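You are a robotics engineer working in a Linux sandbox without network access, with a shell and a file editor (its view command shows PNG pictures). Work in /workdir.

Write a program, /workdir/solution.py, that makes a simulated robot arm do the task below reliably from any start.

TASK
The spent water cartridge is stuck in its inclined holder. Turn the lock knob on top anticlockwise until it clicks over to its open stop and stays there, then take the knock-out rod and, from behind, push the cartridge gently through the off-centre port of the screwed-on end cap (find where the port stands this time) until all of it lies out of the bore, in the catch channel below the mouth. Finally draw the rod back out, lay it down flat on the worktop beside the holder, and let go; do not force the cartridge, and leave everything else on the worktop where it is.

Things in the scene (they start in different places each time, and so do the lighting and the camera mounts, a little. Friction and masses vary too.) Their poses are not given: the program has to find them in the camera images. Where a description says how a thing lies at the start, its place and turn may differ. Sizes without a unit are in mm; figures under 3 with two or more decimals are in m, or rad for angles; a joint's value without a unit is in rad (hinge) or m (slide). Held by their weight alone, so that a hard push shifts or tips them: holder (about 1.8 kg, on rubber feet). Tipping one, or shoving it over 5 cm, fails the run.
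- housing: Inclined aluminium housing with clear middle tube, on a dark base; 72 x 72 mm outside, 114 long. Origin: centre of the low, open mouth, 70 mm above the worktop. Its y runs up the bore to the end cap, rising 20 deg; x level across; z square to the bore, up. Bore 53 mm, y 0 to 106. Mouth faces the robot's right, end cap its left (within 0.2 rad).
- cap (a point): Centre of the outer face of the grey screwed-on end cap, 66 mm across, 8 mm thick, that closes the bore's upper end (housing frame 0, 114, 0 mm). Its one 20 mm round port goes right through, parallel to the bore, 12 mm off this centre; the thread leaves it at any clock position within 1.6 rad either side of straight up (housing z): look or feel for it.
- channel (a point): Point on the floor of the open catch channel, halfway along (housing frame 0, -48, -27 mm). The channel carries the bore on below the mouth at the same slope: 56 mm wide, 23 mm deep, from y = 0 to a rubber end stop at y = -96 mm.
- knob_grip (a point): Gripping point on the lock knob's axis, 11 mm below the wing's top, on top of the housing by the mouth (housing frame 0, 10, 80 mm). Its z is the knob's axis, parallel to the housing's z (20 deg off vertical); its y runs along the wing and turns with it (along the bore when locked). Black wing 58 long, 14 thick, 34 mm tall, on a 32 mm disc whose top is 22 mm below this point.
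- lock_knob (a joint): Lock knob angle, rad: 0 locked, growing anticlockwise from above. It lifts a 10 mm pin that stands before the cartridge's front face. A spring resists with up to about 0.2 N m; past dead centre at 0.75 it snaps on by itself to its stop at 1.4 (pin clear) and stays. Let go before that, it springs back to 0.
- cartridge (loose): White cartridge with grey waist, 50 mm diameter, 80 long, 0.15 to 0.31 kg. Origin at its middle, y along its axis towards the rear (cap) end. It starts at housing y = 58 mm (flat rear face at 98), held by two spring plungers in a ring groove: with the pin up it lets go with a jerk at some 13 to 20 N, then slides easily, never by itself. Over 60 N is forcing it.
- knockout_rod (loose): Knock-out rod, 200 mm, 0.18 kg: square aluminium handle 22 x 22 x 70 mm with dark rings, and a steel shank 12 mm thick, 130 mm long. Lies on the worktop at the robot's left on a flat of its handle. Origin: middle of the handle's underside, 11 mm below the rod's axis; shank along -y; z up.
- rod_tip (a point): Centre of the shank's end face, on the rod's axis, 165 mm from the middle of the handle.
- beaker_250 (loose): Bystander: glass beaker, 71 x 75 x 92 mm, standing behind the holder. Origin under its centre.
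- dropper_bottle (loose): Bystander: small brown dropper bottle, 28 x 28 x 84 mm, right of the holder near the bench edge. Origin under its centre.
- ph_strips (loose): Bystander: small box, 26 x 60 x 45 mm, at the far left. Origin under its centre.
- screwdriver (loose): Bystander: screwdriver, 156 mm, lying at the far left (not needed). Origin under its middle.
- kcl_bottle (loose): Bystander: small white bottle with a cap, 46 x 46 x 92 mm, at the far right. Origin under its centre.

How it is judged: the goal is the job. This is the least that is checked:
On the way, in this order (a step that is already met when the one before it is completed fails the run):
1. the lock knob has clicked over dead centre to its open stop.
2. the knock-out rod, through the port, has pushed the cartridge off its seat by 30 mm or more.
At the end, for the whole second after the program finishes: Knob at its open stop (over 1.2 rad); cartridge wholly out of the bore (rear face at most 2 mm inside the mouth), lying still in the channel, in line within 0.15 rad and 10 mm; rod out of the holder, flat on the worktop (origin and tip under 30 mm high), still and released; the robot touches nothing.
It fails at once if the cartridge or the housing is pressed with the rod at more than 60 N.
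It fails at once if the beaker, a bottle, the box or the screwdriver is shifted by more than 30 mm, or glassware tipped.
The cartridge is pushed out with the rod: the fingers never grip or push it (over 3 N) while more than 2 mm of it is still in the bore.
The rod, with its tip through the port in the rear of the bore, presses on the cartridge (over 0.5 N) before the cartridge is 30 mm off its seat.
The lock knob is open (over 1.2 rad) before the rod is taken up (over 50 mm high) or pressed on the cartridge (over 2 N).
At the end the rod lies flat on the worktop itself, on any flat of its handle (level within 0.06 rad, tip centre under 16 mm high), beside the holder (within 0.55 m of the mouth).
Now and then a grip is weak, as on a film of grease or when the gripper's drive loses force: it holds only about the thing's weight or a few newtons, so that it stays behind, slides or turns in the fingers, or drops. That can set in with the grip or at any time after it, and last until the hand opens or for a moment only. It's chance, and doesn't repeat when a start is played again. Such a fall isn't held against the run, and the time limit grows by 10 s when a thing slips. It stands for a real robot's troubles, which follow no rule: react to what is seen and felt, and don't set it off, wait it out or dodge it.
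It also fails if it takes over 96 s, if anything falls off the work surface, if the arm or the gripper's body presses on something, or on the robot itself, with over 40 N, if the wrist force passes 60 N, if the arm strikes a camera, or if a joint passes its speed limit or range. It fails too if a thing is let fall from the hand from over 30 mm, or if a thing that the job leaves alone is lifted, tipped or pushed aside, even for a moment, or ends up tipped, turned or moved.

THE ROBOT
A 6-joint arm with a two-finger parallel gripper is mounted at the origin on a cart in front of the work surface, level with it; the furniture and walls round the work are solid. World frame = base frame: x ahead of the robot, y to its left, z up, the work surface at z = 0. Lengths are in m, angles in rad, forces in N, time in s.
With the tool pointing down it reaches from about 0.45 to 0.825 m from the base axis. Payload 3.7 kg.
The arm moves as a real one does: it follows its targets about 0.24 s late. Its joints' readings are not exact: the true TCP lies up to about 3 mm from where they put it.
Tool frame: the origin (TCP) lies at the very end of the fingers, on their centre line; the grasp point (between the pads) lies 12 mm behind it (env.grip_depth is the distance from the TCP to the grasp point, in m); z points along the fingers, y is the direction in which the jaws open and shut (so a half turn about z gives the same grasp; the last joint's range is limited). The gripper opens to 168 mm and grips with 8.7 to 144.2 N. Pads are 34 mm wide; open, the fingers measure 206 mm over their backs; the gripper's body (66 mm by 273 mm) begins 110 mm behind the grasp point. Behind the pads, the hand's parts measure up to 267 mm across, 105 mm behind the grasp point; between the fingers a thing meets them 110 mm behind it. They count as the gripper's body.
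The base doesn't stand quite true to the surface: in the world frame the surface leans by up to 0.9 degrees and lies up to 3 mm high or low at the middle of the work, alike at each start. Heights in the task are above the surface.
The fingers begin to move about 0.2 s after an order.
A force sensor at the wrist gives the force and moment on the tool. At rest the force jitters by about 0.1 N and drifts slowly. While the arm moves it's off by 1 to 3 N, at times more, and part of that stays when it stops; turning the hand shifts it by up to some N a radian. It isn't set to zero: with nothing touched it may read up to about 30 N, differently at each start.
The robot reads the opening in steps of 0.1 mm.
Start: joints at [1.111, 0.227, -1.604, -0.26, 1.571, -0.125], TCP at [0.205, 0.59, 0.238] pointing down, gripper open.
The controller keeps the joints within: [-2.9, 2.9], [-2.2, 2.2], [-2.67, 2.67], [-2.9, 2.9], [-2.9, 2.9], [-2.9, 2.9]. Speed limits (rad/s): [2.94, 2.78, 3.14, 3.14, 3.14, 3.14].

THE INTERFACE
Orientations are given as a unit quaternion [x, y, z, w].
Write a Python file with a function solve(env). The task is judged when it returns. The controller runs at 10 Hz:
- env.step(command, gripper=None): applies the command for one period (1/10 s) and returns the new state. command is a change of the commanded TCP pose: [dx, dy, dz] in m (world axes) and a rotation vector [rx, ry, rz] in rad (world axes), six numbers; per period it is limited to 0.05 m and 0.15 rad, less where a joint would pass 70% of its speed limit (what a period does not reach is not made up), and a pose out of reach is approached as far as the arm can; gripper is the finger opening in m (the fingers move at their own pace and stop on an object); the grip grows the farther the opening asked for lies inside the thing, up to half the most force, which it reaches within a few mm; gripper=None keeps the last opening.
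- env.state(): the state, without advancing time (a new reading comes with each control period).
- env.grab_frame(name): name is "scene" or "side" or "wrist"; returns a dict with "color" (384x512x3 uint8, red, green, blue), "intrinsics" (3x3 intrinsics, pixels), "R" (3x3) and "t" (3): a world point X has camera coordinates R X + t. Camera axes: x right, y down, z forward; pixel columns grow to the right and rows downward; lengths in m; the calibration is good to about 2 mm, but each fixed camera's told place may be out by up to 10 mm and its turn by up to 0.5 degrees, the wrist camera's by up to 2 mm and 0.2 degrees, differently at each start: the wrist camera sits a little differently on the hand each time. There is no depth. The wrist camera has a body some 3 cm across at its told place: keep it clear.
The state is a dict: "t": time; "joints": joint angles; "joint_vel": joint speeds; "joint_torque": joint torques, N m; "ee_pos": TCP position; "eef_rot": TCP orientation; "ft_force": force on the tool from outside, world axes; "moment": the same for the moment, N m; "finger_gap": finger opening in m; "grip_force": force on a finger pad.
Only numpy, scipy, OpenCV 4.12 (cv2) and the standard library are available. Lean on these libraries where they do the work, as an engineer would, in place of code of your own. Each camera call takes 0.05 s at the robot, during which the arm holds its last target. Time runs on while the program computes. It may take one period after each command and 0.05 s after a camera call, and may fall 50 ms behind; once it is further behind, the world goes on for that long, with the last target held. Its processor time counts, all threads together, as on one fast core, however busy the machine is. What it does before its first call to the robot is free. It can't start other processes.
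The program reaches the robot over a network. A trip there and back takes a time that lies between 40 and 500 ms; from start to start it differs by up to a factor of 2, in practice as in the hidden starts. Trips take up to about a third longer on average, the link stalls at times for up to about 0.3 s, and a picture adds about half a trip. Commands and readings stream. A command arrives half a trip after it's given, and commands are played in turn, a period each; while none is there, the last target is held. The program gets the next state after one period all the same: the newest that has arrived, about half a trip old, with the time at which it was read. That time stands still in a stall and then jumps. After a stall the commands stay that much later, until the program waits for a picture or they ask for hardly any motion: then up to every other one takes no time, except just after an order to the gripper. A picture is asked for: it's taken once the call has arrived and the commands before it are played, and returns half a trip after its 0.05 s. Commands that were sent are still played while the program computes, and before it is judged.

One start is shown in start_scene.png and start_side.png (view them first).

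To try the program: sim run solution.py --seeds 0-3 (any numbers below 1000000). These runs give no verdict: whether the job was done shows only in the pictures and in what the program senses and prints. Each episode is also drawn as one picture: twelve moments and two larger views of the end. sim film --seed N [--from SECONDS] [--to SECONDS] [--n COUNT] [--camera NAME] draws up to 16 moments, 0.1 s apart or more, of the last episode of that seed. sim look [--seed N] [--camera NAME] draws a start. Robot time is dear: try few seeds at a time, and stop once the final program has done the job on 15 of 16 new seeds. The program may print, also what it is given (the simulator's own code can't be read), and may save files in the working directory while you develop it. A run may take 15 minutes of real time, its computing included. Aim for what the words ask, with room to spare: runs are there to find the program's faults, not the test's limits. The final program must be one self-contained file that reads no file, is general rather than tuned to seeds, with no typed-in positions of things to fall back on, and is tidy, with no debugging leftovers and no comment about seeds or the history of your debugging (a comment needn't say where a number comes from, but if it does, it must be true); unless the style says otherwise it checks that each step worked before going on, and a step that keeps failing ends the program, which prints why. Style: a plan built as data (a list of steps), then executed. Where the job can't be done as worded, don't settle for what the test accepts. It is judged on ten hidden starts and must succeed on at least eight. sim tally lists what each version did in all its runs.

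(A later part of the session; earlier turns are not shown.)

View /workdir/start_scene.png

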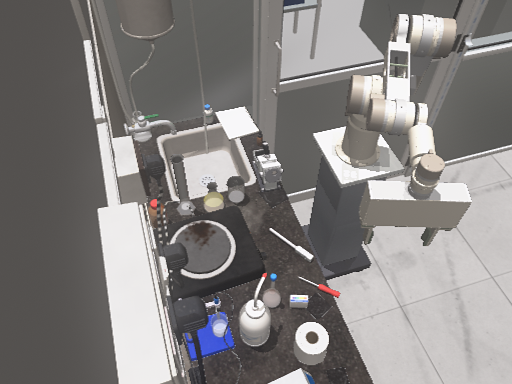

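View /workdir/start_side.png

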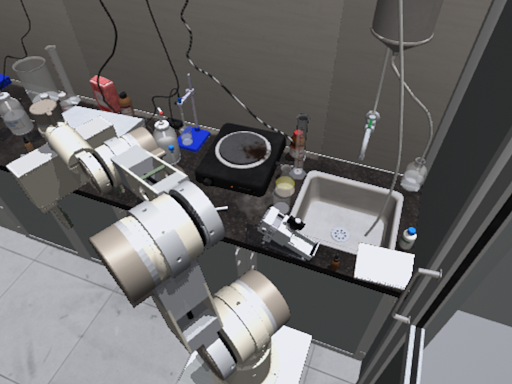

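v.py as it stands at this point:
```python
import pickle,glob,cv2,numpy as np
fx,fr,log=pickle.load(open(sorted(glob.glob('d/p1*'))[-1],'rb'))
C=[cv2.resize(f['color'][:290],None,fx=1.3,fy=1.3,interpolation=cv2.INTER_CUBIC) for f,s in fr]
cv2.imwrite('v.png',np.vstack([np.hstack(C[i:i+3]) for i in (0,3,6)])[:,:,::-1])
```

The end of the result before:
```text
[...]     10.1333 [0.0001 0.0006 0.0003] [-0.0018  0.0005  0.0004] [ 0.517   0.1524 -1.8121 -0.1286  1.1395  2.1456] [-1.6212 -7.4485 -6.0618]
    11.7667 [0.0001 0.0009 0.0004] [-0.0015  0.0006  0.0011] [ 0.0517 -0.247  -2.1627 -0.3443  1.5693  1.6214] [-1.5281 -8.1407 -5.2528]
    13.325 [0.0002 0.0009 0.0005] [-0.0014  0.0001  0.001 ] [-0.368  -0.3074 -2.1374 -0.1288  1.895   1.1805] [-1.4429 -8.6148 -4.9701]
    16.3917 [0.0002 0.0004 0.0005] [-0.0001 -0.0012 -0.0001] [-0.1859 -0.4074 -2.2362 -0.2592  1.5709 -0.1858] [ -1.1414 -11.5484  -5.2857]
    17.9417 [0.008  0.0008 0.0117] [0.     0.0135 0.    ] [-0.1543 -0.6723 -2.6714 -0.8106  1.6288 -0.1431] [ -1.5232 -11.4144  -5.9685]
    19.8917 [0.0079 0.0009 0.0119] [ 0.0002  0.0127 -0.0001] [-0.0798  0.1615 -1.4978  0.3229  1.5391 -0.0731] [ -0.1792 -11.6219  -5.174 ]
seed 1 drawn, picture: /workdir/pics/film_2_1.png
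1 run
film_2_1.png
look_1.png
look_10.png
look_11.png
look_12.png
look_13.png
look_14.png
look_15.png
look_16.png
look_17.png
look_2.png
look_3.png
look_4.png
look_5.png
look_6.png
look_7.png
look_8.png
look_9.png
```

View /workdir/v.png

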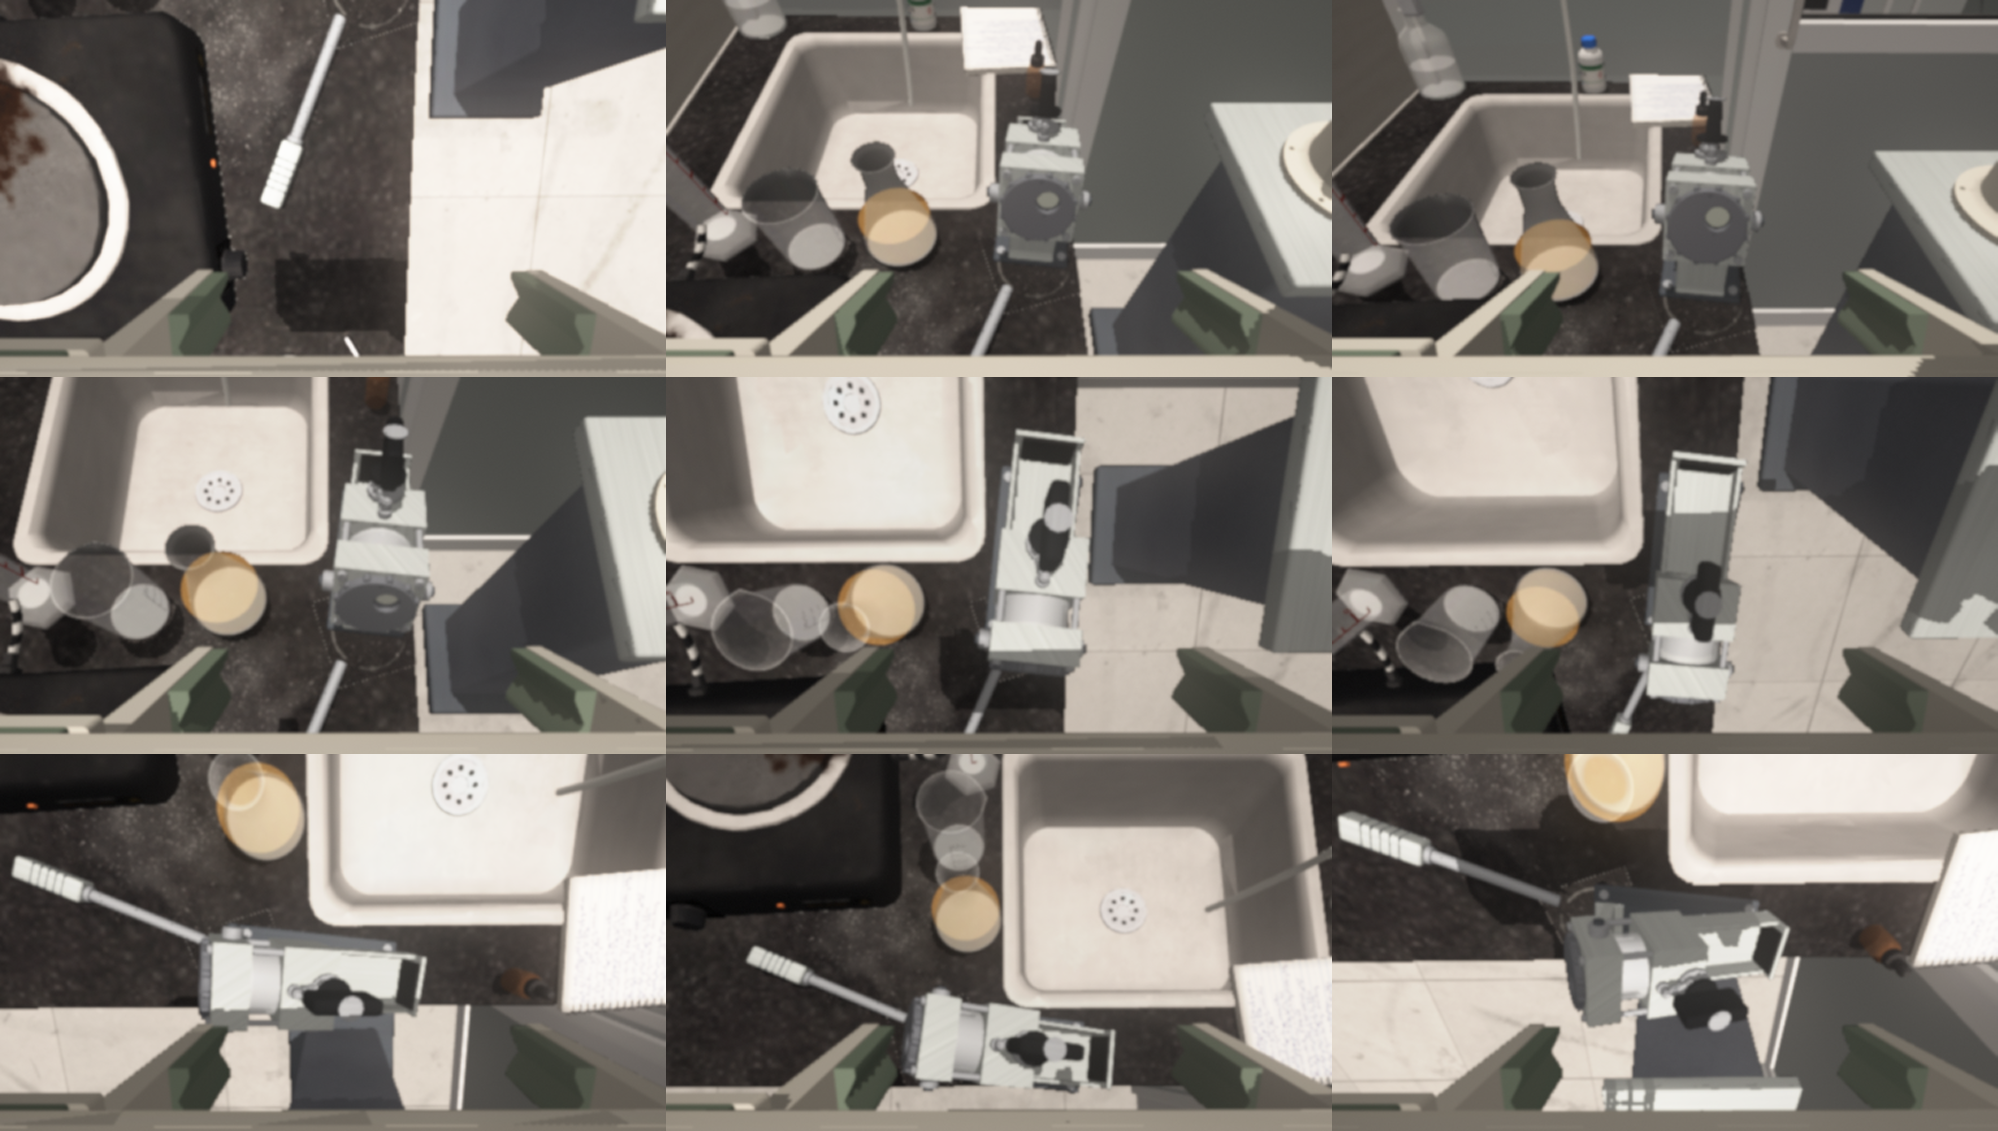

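```bash
cd /workdir; cat > v.py <<'E'
import pickle,glob,cv2,numpy as np
from scipy.spatial.transform import Rotation as Ro
from scipy.optimize import least_squares
np.set_printoptions(precision=4,suppress=True,linewidth=160)
fx,fr,log=pickle.load(open(sorted(glob.glob('d/p1*'))[-1],'rb'))
C=[]
for i,(u,v) in [(1,(288,140)),(2,(290,150)),(4,(288,135)),(5,(280,155))]:
    C.append(cv2.resize(fr[i][0]['color'][v-105:v+105,u-50:u+50],None,fx=5,fy=5,interpolation=cv2.INTER_CUBIC))
cv2.imwrite('v.png',np.hstack(C)[:,:,::-1])
for f,s in fr:
    R=Ro.from_quat(s['eef_rot']).as_matrix()
    print(R.T@(-f['R'].T@f['t']-s['ee_pos']),Ro.from_matrix(R.T@f['R'].T).as_rotvec(), R.T@s['ft_force'],s['moment'])
def fk(q,a):
    h,l1,l2,d,l3,l4,o=a
    z=Ro.from_euler('z',q[0]);Y=lambda t:Ro.from_euler('y',t)
    R4=z*Y(q[1]-q[2]+q[3])
    return z.apply([o,d,h])+(z*Y(q[1])).apply([0,0,l1])+(z*Y(q[1]-q[2])).apply([0,0,l2])+R4.apply([0,0,l3]),R4
def res(a): return np.concatenate([fk(s['joints'],a)[0]+a[5]*Ro.from_quat(s['eef_rot']).apply([0,0,1])-s['ee_pos'] for _,_,s in log[::3]])
r=least_squares(res,[.1,.4,.4,.08,.1,.3,0]);print(r.x,np.abs(r.fun).max())
for p,q,s in log[30:85]: print(round(s['t'],3),p,s['ee_pos'],s['ft_force'],s['moment'])
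E
python3 v.py
```

View /workdir/v.png

View /workdir/pics/film_2_1.png

```text
[ 0.0815 -0.021  -0.2202] [-0.1932 -0.1915  1.5634] [7.9951 1.8451 5.3659] [ 0.0228 -0.0185  0.0119]
[ 0.0817 -0.021  -0.2203] [-0.1934 -0.1921  1.5637] [-0.1897  1.6028  9.738 ] [ 2.1065 -0.0392  0.0242]
[ 0.0817 -0.021  -0.2203] [-0.1933 -0.1919  1.5637] [-2.3932  1.6101  9.8965] [ 2.4589 -0.0404  0.0172]
[ 0.0811 -0.021  -0.2201] [-0.1928 -0.1909  1.5632] [3.6134 1.6211 8.8977] [ 1.4113 -0.0298  0.0128]
[ 0.0811 -0.0211 -0.2201] [-0.1932 -0.191   1.563 ] [8.1311 1.5337 5.266 ] [ 0.0145 -0.0081  0.0122]
[ 0.0811 -0.0211 -0.2201] [-0.1931 -0.1912  1.563 ] [9.793  1.4508 1.7296] [-1.0094  0.0064  0.0197]
[ 0.0815 -0.021  -0.2202] [-0.1931 -0.1918  1.5638] [-1.1466 11.5478  5.2858] [-0.0619  0.0942 -0.1869]
[ 0.0815 -0.021  -0.2201] [-0.1934 -0.1919  1.5636] [-3.6611 11.4145  4.9535] [ 0.0068  1.1388 -0.189 ]
[ 0.0812 -0.021  -0.2206] [-0.1923 -0.1908  1.5636] [ 1.9113 11.6231  4.8084] [-0.1373 -1.0319 -0.1606]
[ 0.3096  0.3346  0.3257  0.078   0.2302  0.3134 -0.    ] 8.458783673503945e-11
3.467 [0.4481 0.3898 0.2208] [0.4247 0.4089 0.223 ] [-2.0722 -8.8252 -5.0261] [ 0.      0.0014 -0.05  ]
3.567 [0.4523 0.3863 0.2205] [0.4319 0.4029 0.2225] [-3.014  -9.0814 -6.8736] [ 0.0025 -0.0081 -0.0454]
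3.667 [0.4557 0.3836 0.2203] [0.4383 0.3976 0.222 ] [-2.4291 -8.5365 -6.2315] [-0.0023 -0.0284 -0.0341]
3.767 [0.4581 0.3816 0.2201] [0.4437 0.3931 0.2217] [-1.3597 -7.9917 -5.7292] [ 0.0103 -0.0245 -0.0195]
3.858 [0.4595 0.3804 0.22  ] [0.4479 0.3896 0.2213] [-2.1747 -8.2977 -5.9512] [ 0.0014 -0.0258 -0.0176]
3.975 [0.46 0.38 0.22] [0.4523 0.3859 0.221 ] [-2.6315 -8.0022 -6.6712] [ 0.0017 -0.0294 -0.0096]
4.075 [0.46 0.38 0.22] [0.4555 0.3835 0.2209] [-1.7427 -7.8515 -5.4346] [ 0.0005 -0.0367 -0.0014]
4.167 [0.46 0.38 0.22] [0.4575 0.3821 0.2208] [-1.6578 -8.1351 -5.2867] [-0.0027 -0.0448  0.0002]
4.275 [0.46 0.38 0.22] [0.4589 0.3812 0.2206] [-1.1981 -8.0613 -5.388 ] [ 0.0118 -0.0346  0.0068]
4.367 [0.46 0.38 0.22] [0.4595 0.3809 0.2205] [-1.6227 -8.132  -4.9179] [ 0.0188 -0.0159  0.0036]
4.458 [0.46 0.38 0.22] [0.4598 0.3807 0.2206] [-1.8942 -8.0996 -5.3384] [ 0.0277 -0.0145  0.0117]
4.567 [0.46 0.38 0.22] [0.4599 0.3806 0.2206] [-1.6979 -8.0477 -5.4209] [ 0.0236 -0.0114  0.0074]
4.667 [0.46 0.38 0.22] [0.46   0.3806 0.2206] [-1.805  -8.2162 -5.4668] [ 0.0218 -0.0144  0.0055]
5.008 [0.46   0.3774 0.219 ] [0.4602 0.3804 0.2206] [-1.9125 -7.9958 -5.3129] [ 0.0168 -0.0064  0.0038]
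5.125 [0.46   0.3697 0.216 ] [0.4602 0.3804 0.2206] [-1.9001 -8.0847 -5.2891] [0.0301 0.0061 0.0107]
5.225 [0.46   0.3576 0.2114] [0.4609 0.3795 0.2207] [-1.4806 -7.2922 -4.7762] [ 0.0633 -0.029   0.0053]
5.317 [0.46   0.342  0.2054] [0.4611 0.3764 0.2198] [-2.1879 -8.2591 -4.5608] [ 0.0723 -0.014   0.0103]
5.417 [0.46   0.3243 0.1986] [0.4611 0.3705 0.2174] [-1.7579 -8.3938 -5.9985] [ 0.1786 -0.018   0.016 ]
5.517 [0.46   0.3057 0.1914] [0.4609 0.3617 0.2136] [-1.937  -7.473  -3.7173] [ 0.357  -0.0116  0.018 ]
5.592 [0.46   0.288  0.1846] [0.4608 0.3527 0.2099] [-1.0301 -6.6408 -5.3416] [ 0.5029 -0.0217  0.0117]
5.725 [0.46   0.2724 0.1786] [0.4604 0.3328 0.2016] [-1.9586 -6.7838 -6.0905] [ 0.8413 -0.0388  0.01  ]
5.817 [0.46   0.2603 0.174 ] [0.4601 0.3174 0.195 ] [-2.6813 -6.9738 -6.5228] [ 1.1067 -0.0362  0.0088]
5.917 [0.46   0.2526 0.171 ] [0.4597 0.3005 0.188 ] [-2.8742 -5.9912 -7.1415] [ 1.3882 -0.0426  0.005 ]
5.992 [0.46 0.25 0.17] [0.4596 0.2884 0.1831] [-3.1155 -8.449  -6.3376] [ 1.5863 -0.0478  0.0203]
6.108 [0.46 0.25 0.17] [0.4595 0.2724 0.1766] [-1.7975 -5.6533 -7.1365] [ 1.8437 -0.0498  0.014 ]
6.2 [0.46 0.25 0.17] [0.4595 0.2631 0.1728] [-2.2203 -6.2505 -7.2122] [ 1.9881 -0.0576  0.0144]
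6.325 [0.46 0.25 0.17] [0.4597 0.2555 0.1701] [-2.1964 -7.286  -8.4797] [ 2.0993 -0.0402  0.0137]
6.417 [0.46 0.25 0.17] [0.46   0.2528 0.1701] [-1.6713 -6.8273 -6.9757] [ 2.103  -0.0434  0.0123]
6.517 [0.46 0.25 0.17] [0.4604 0.2516 0.1711] [-1.5506 -7.3906 -6.828 ] [ 2.0779 -0.0373  0.0199]
6.617 [0.46 0.25 0.17] [0.4605 0.251  0.1715] [-1.5359 -6.9175 -6.9645] [ 2.079  -0.038   0.0225]
6.708 [0.46 0.25 0.17] [0.4604 0.2507 0.1713] [-1.9557 -7.4305 -6.4515] [ 2.0933 -0.0344  0.0133]
7.05 [0.46   0.2487 0.168 ] [0.4602 0.2504 0.1706] [-1.3675 -7.0243 -6.9201] [ 2.109  -0.0317  0.024 ]
7.158 [0.46   0.245  0.1625] [0.4602 0.2504 0.1706] [-1.5936 -6.7504 -6.8354] [ 2.092  -0.0339  0.0158]
7.242 [0.46  0.24  0.155] [0.4603 0.25   0.1705] [-1.667  -7.311  -6.6627] [ 2.0738 -0.0376  0.011 ]
7.317 [0.46   0.235  0.1475] [0.4605 0.2491 0.1698] [-2.0432 -7.6975 -5.7724] [ 2.0369 -0.0336  0.0212]
7.417 [0.46   0.2313 0.142 ] [0.4606 0.2468 0.1665] [-1.5979 -7.3191 -5.7624] [ 2.071  -0.0395  0.0247]
7.55 [0.46 0.23 0.14] [0.4602 0.2417 0.1578] [-2.2497 -7.9985 -6.7298] [ 2.2586 -0.0468  0.0233]
7.658 [0.46 0.23 0.14] [0.4597 0.2373 0.1498] [-2.5205 -8.1657 -7.1091] [ 2.3878 -0.0457  0.0153]
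7.758 [0.46 0.23 0.14] [0.4595 0.234  0.1439] [-1.5846 -8.4483 -6.8413] [ 2.4991 -0.044   0.0233]
7.833 [0.46 0.23 0.14] [0.4594 0.2324 0.1413] [-2.5147 -6.5704 -7.7325] [ 2.5409 -0.0441  0.0137]
7.942 [0.46 0.23 0.14] [0.4598 0.2312 0.1407] [-1.4576 -7.3787 -7.2442] [ 2.4826 -0.0469  0.0186]
8.058 [0.46 0.23 0.14] [0.4604 0.2309 0.1416] [-1.8921 -6.6216 -7.0123] [ 2.4385 -0.0493  0.0331]
8.142 [0.46 0.23 0.14] [0.4605 0.2307 0.1417] [-1.5339 -7.0226 -6.9135] [ 2.4406 -0.0442  0.025 ]
8.25 [0.46 0.23 0.14] [0.4604 0.2305 0.1413] [-1.9162 -6.9667 -7.3093] [ 2.4466 -0.0448  0.0192]
8.592 [0.46   0.2285 0.142 ] [0.4602 0.2304 0.1406] [-1.7382 -7.0811 -7.2421] [ 2.4615 -0.0394  0.0211]
8.7 [0.46   0.2244 0.1475] [0.4602 0.2304 0.1406] [-1.9304 -7.181  -7.2254] [ 2.4454 -0.0301  0.0091]
8.8 [0.46   0.2183 0.1555] [0.4604 0.2306 0.14  ] [-1.3933 -6.3211 -8.114 ] [ 2.563  -0.0587  0.0451]
8.9 [0.46   0.2117 0.1645] [0.4595 0.2292 0.1402] [ -2.5161  -6.4951 -10.1885] [ 2.6426 -0.0274  0.0064]
8.992 [0.46   0.2056 0.1725] [0.4593 0.2262 0.1438] [-1.992  -6.9065 -9.0297] [ 2.5123 -0.0375  0.0101]
9.083 [0.46   0.2015 0.178 ] [0.4597 0.2222 0.1506] [-1.3391 -6.8598 -7.7937] [ 2.302  -0.0647  0.0263]
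9.183 [0.46 0.2  0.18] [0.4599 0.2167 0.1588] [-1.5264 -6.1916 -6.3505] [ 2.0702 -0.0578  0.0248]
9.3 [0.46 0.2  0.18] [0.4603 0.2096 0.169 ] [-0.7312 -6.9399 -5.4842] [ 1.6925 -0.0711  0.0228]
9.4 [0.46 0.2  0.18] [0.4608 0.2047 0.1761] [-2.1249 -8.045  -5.8796] [ 1.4323 -0.0492  0.0208]
9.467 [0.46 0.2  0.18] [0.4611 0.2024 0.1793] [-2.1097 -8.0395 -5.3193] [ 1.3541 -0.0396  0.0169]
9.6 [0.46 0.2  0.18] [0.4609 0.2008 0.1812] [-1.7782 -7.4476 -5.156 ] [ 1.3675 -0.0341  0.0219]
```

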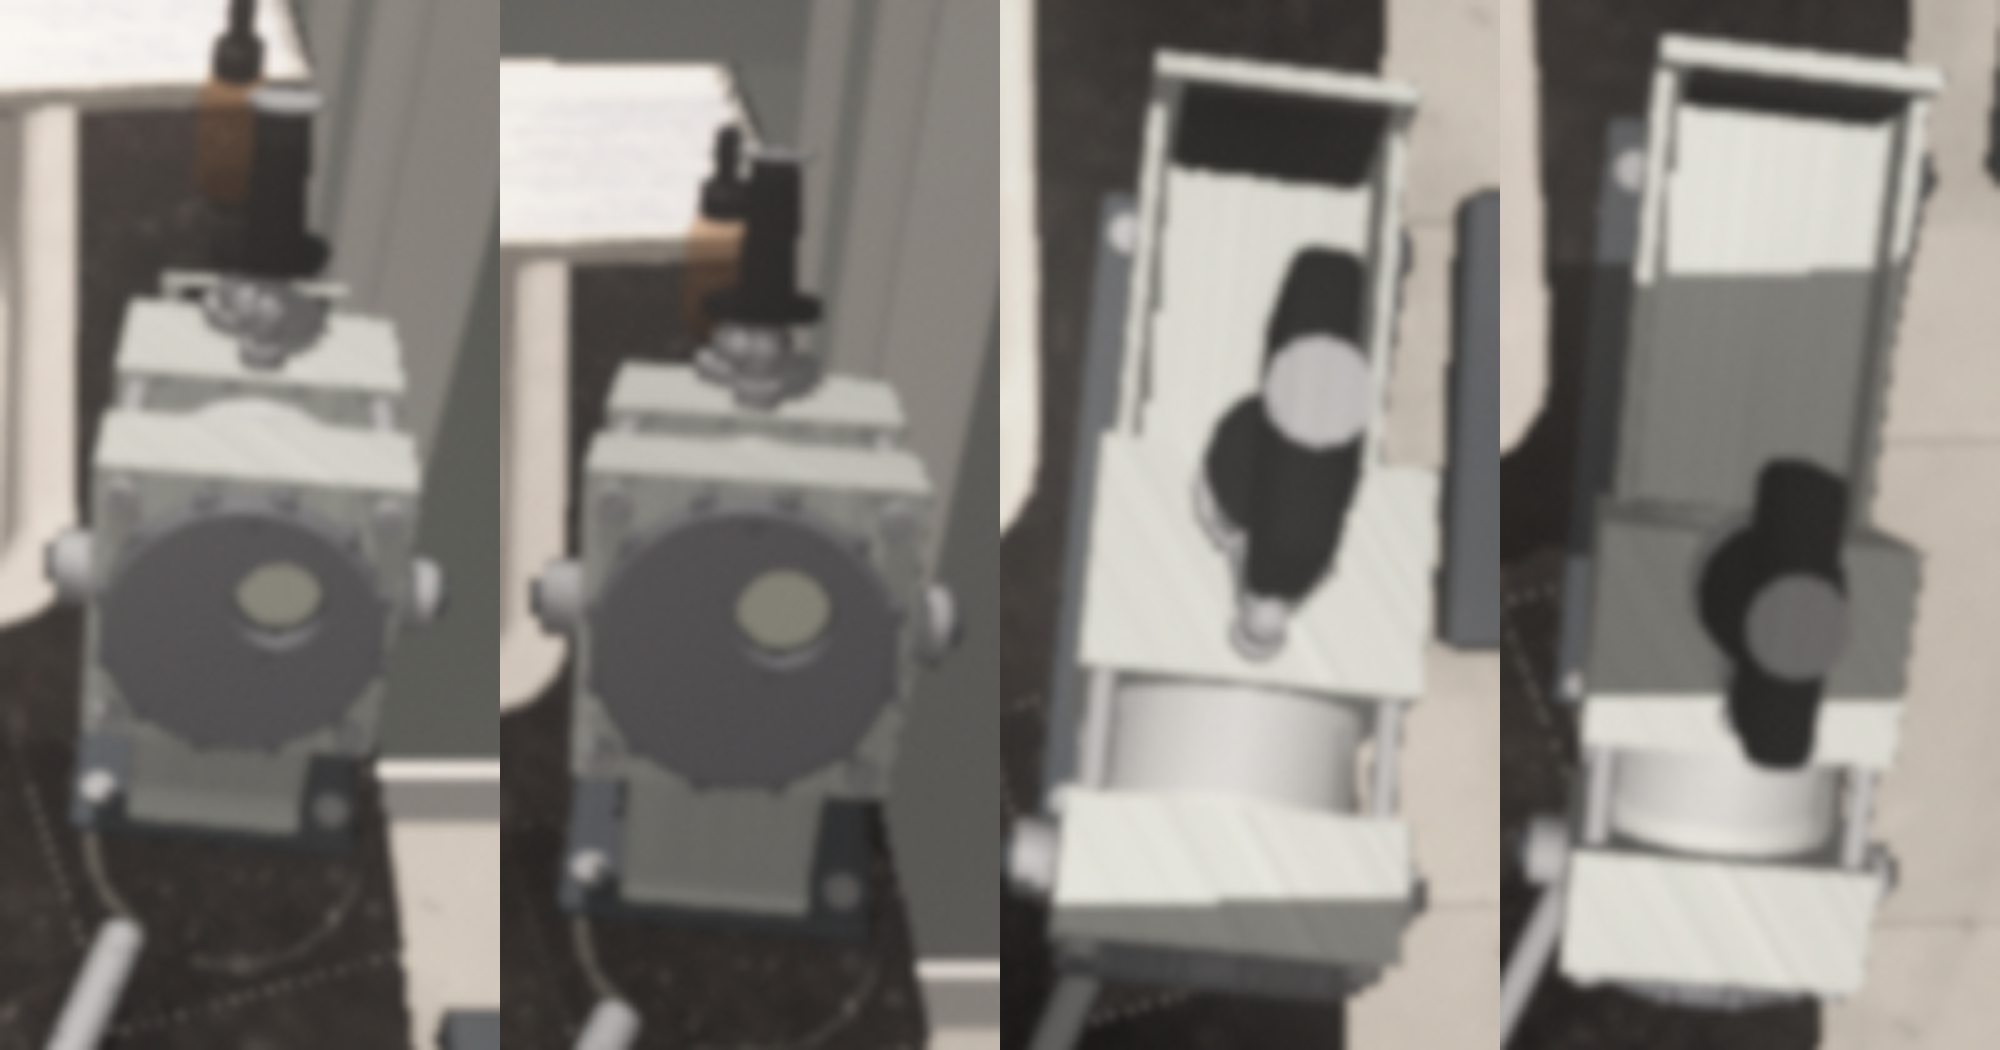

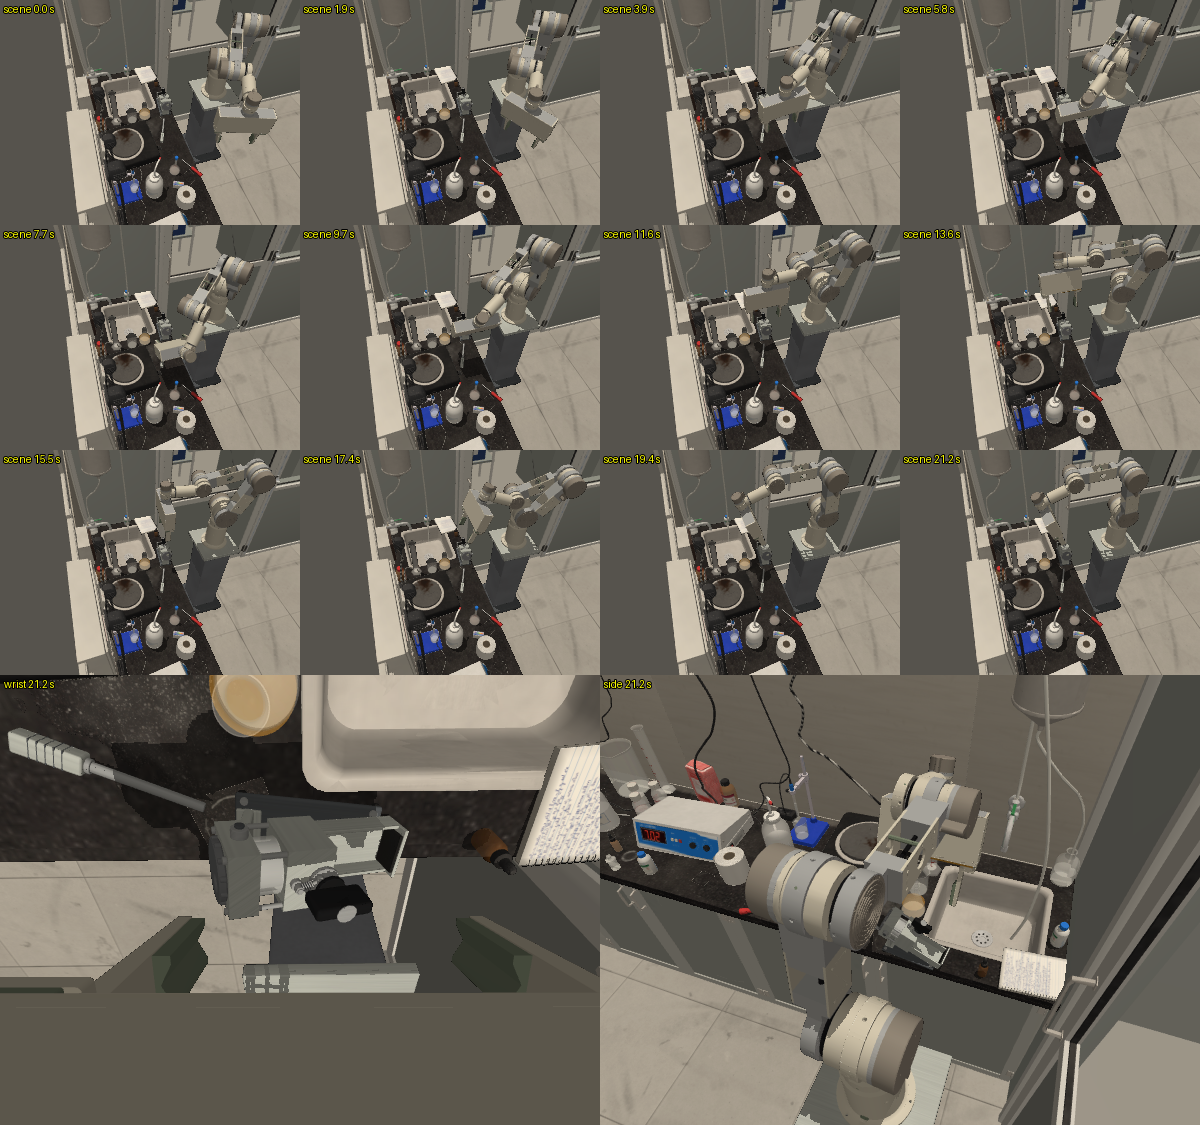

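```bash
cd /workdir; cat > v.py <<'E'
import pickle,glob,cv2,numpy as np
from scipy.spatial.transform import Rotation as Ro
from scipy.optimize import least_squares
np.set_printoptions(precision=4,suppress=True,linewidth=160)
fx,fr,log=pickle.load(open(sorted(glob.glob('d/p1*'))[-1],'rb'))
O={1:(238,35,0),2:(240,45,500),4:(238,30,1000),5:(230,50,1500)}
def proj(f,X):
    c=(X@f['R'].T+f['t'])@f['intrinsics'].T;return c[...,:2]/c[...,2:]
def obs(m):
    yA,yB,ex,ey,ez,ey2,kz,w,h=m
    return [(4,(w,0,h),(1103,432)),(4,(-w,0,h),(1440,472)),(4,(w,yA,h),(1082,660)),(4,(-w,yA,h),(1421,697)),(4,(w,yB,h),(1068,790)),(4,(-w,yB,h),(1408,824)),
    (4,(ex,ey,ez),(1156,52)),(4,(-ex,ey,ez),(1418,88)),(4,(ex,ey2,ez),(1156,70)),(4,(-ex,ey2,ez),(1416,104)),(4,(0,10,kz),(1320,390)),
    (5,(w,yA,h),(1583,741)),(5,(-w,yA,h),(1893,768)),(5,(w,yB,h),(1572,852)),(5,(-w,yB,h),(1879,877)),(5,(w,106,h),(1561,972)),(5,(-w,106,h),(1859,993)),
    (5,(ex,ey,ez),(1662,35)),(5,(-ex,ey,ez),(1942,72)),(5,(ex,ey2,ez),(1661,54)),(5,(-ex,ey2,ez),(1941,90)),(5,(0,10,kz),(1797,627)),
    (2,(w,106,h),(588,468)),(2,(-w,106,h),(933,492)),(2,(w,yB,h),(598,433)),(2,(w,0,h),(620,365)),(2,(-w,0,h),(890,385)),(2,(0,114,0),(745,650)),
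    (1,(w,106,h),(97,466)),(1,(-w,106,h),(419,490)),(1,(w,0,h),(131,298)),(1,(-w,0,h),(393,320)),(1,(ex,ey,ez),(163,273)),(1,(-ex,ey,ez),(347,286)),(1,(0,10,kz),(286,99))]
def W(p,X): return Ro.from_euler('ZXY',[p[3],np.radians(20)+p[4],p[5]]).apply(np.array(X)/1000)+p[:3]
def res(p):
    return np.concatenate([proj(fr[i][0],W(p,X))-(np.array(O[i][:2])+(np.array(z)-[O[i][2],0]+.5)/5-.5) for i,X,z in obs(p[6:])])
r=least_squares(res,[.44,0,.07,0,0,0,48,80,35,-105,5,-100,92,36,36]);print(r.x,r.fun.round(1))
p=r.x
out=[]
def rect(i,fn,a,b):
    A,B=np.meshgrid(np.arange(*a,.25),np.arange(*b,.25));X=np.stack(fn(A,B),-1)
    uv=proj(fr[i][0],W(p,X.reshape(-1,3))).reshape(*A.shape,2).astype('f4')
    im=cv2.remap(fr[i][0]['color'],uv,None,cv2.INTER_CUBIC)
    im[(A%10==0)&(B%2==0)]=(255,0,0);im[(B%10==0)&(A%2==0)]=(255,0,0);im[(A==0)|(B==0)]=(0,255,0);return im
out=[rect(5,lambda A,B:(A,B,0*A-4),(-50,50),(-120,120)),rect(4,lambda A,B:(A,B,0*A-4),(-50,50),(-120,120)),rect(5,lambda A,B:(A,B,0*A+91),(-50,50),(-120,120)),rect(2,lambda A,B:(A,0*A+114,-B),(-50,50),(-120,120))]
cv2.imwrite('v.png',np.hstack(out)[:,:,::-1])
cv2.imwrite('v2.png',cv2.resize(fr[0][0]['color'][:290,100:300],None,fx=4,fy=4,interpolation=cv2.INTER_CUBIC)[:,:,::-1])
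E
python3 v.py
```

View /workdir/v.png

View /workdir/v2.png

```text
[   0.4355    0.0336    0.0701   -0.1069    0.0131   -0.01     49.6102   76.7603   31.7889 -105.8957    9.0895 -101.8373   92.4614   36.1141   35.3315] [-0.1  0.5 -0.8  0.2 -0.6  0.2 -0.4  0.3 -0.5 -0.2  0.3  0.3  0.5  0.5  0.4 -0.2  0.1  0.   0.5 -0.3 -0.3  0.3 -1.2 -0.4 -1.1 -0.5 -1.1 -0.1 -1.5 -0.2 -1.1
 -0.7 -0.8 -0.5 -0.6  0.2 -0.6 -0.5 -0.8  0.3 -0.9 -0.3 -1.  -0.2  0.5 -0.3  1.  -0.   1.  -0.2  1.6 -0.4  0.8 -0.8  0.4  0.   0.7 -0.6  1.7  0.3  1.2  0.5
  0.9  0.3  1.1 -0.2  1.2  0.2  1.4 -0.3]
```

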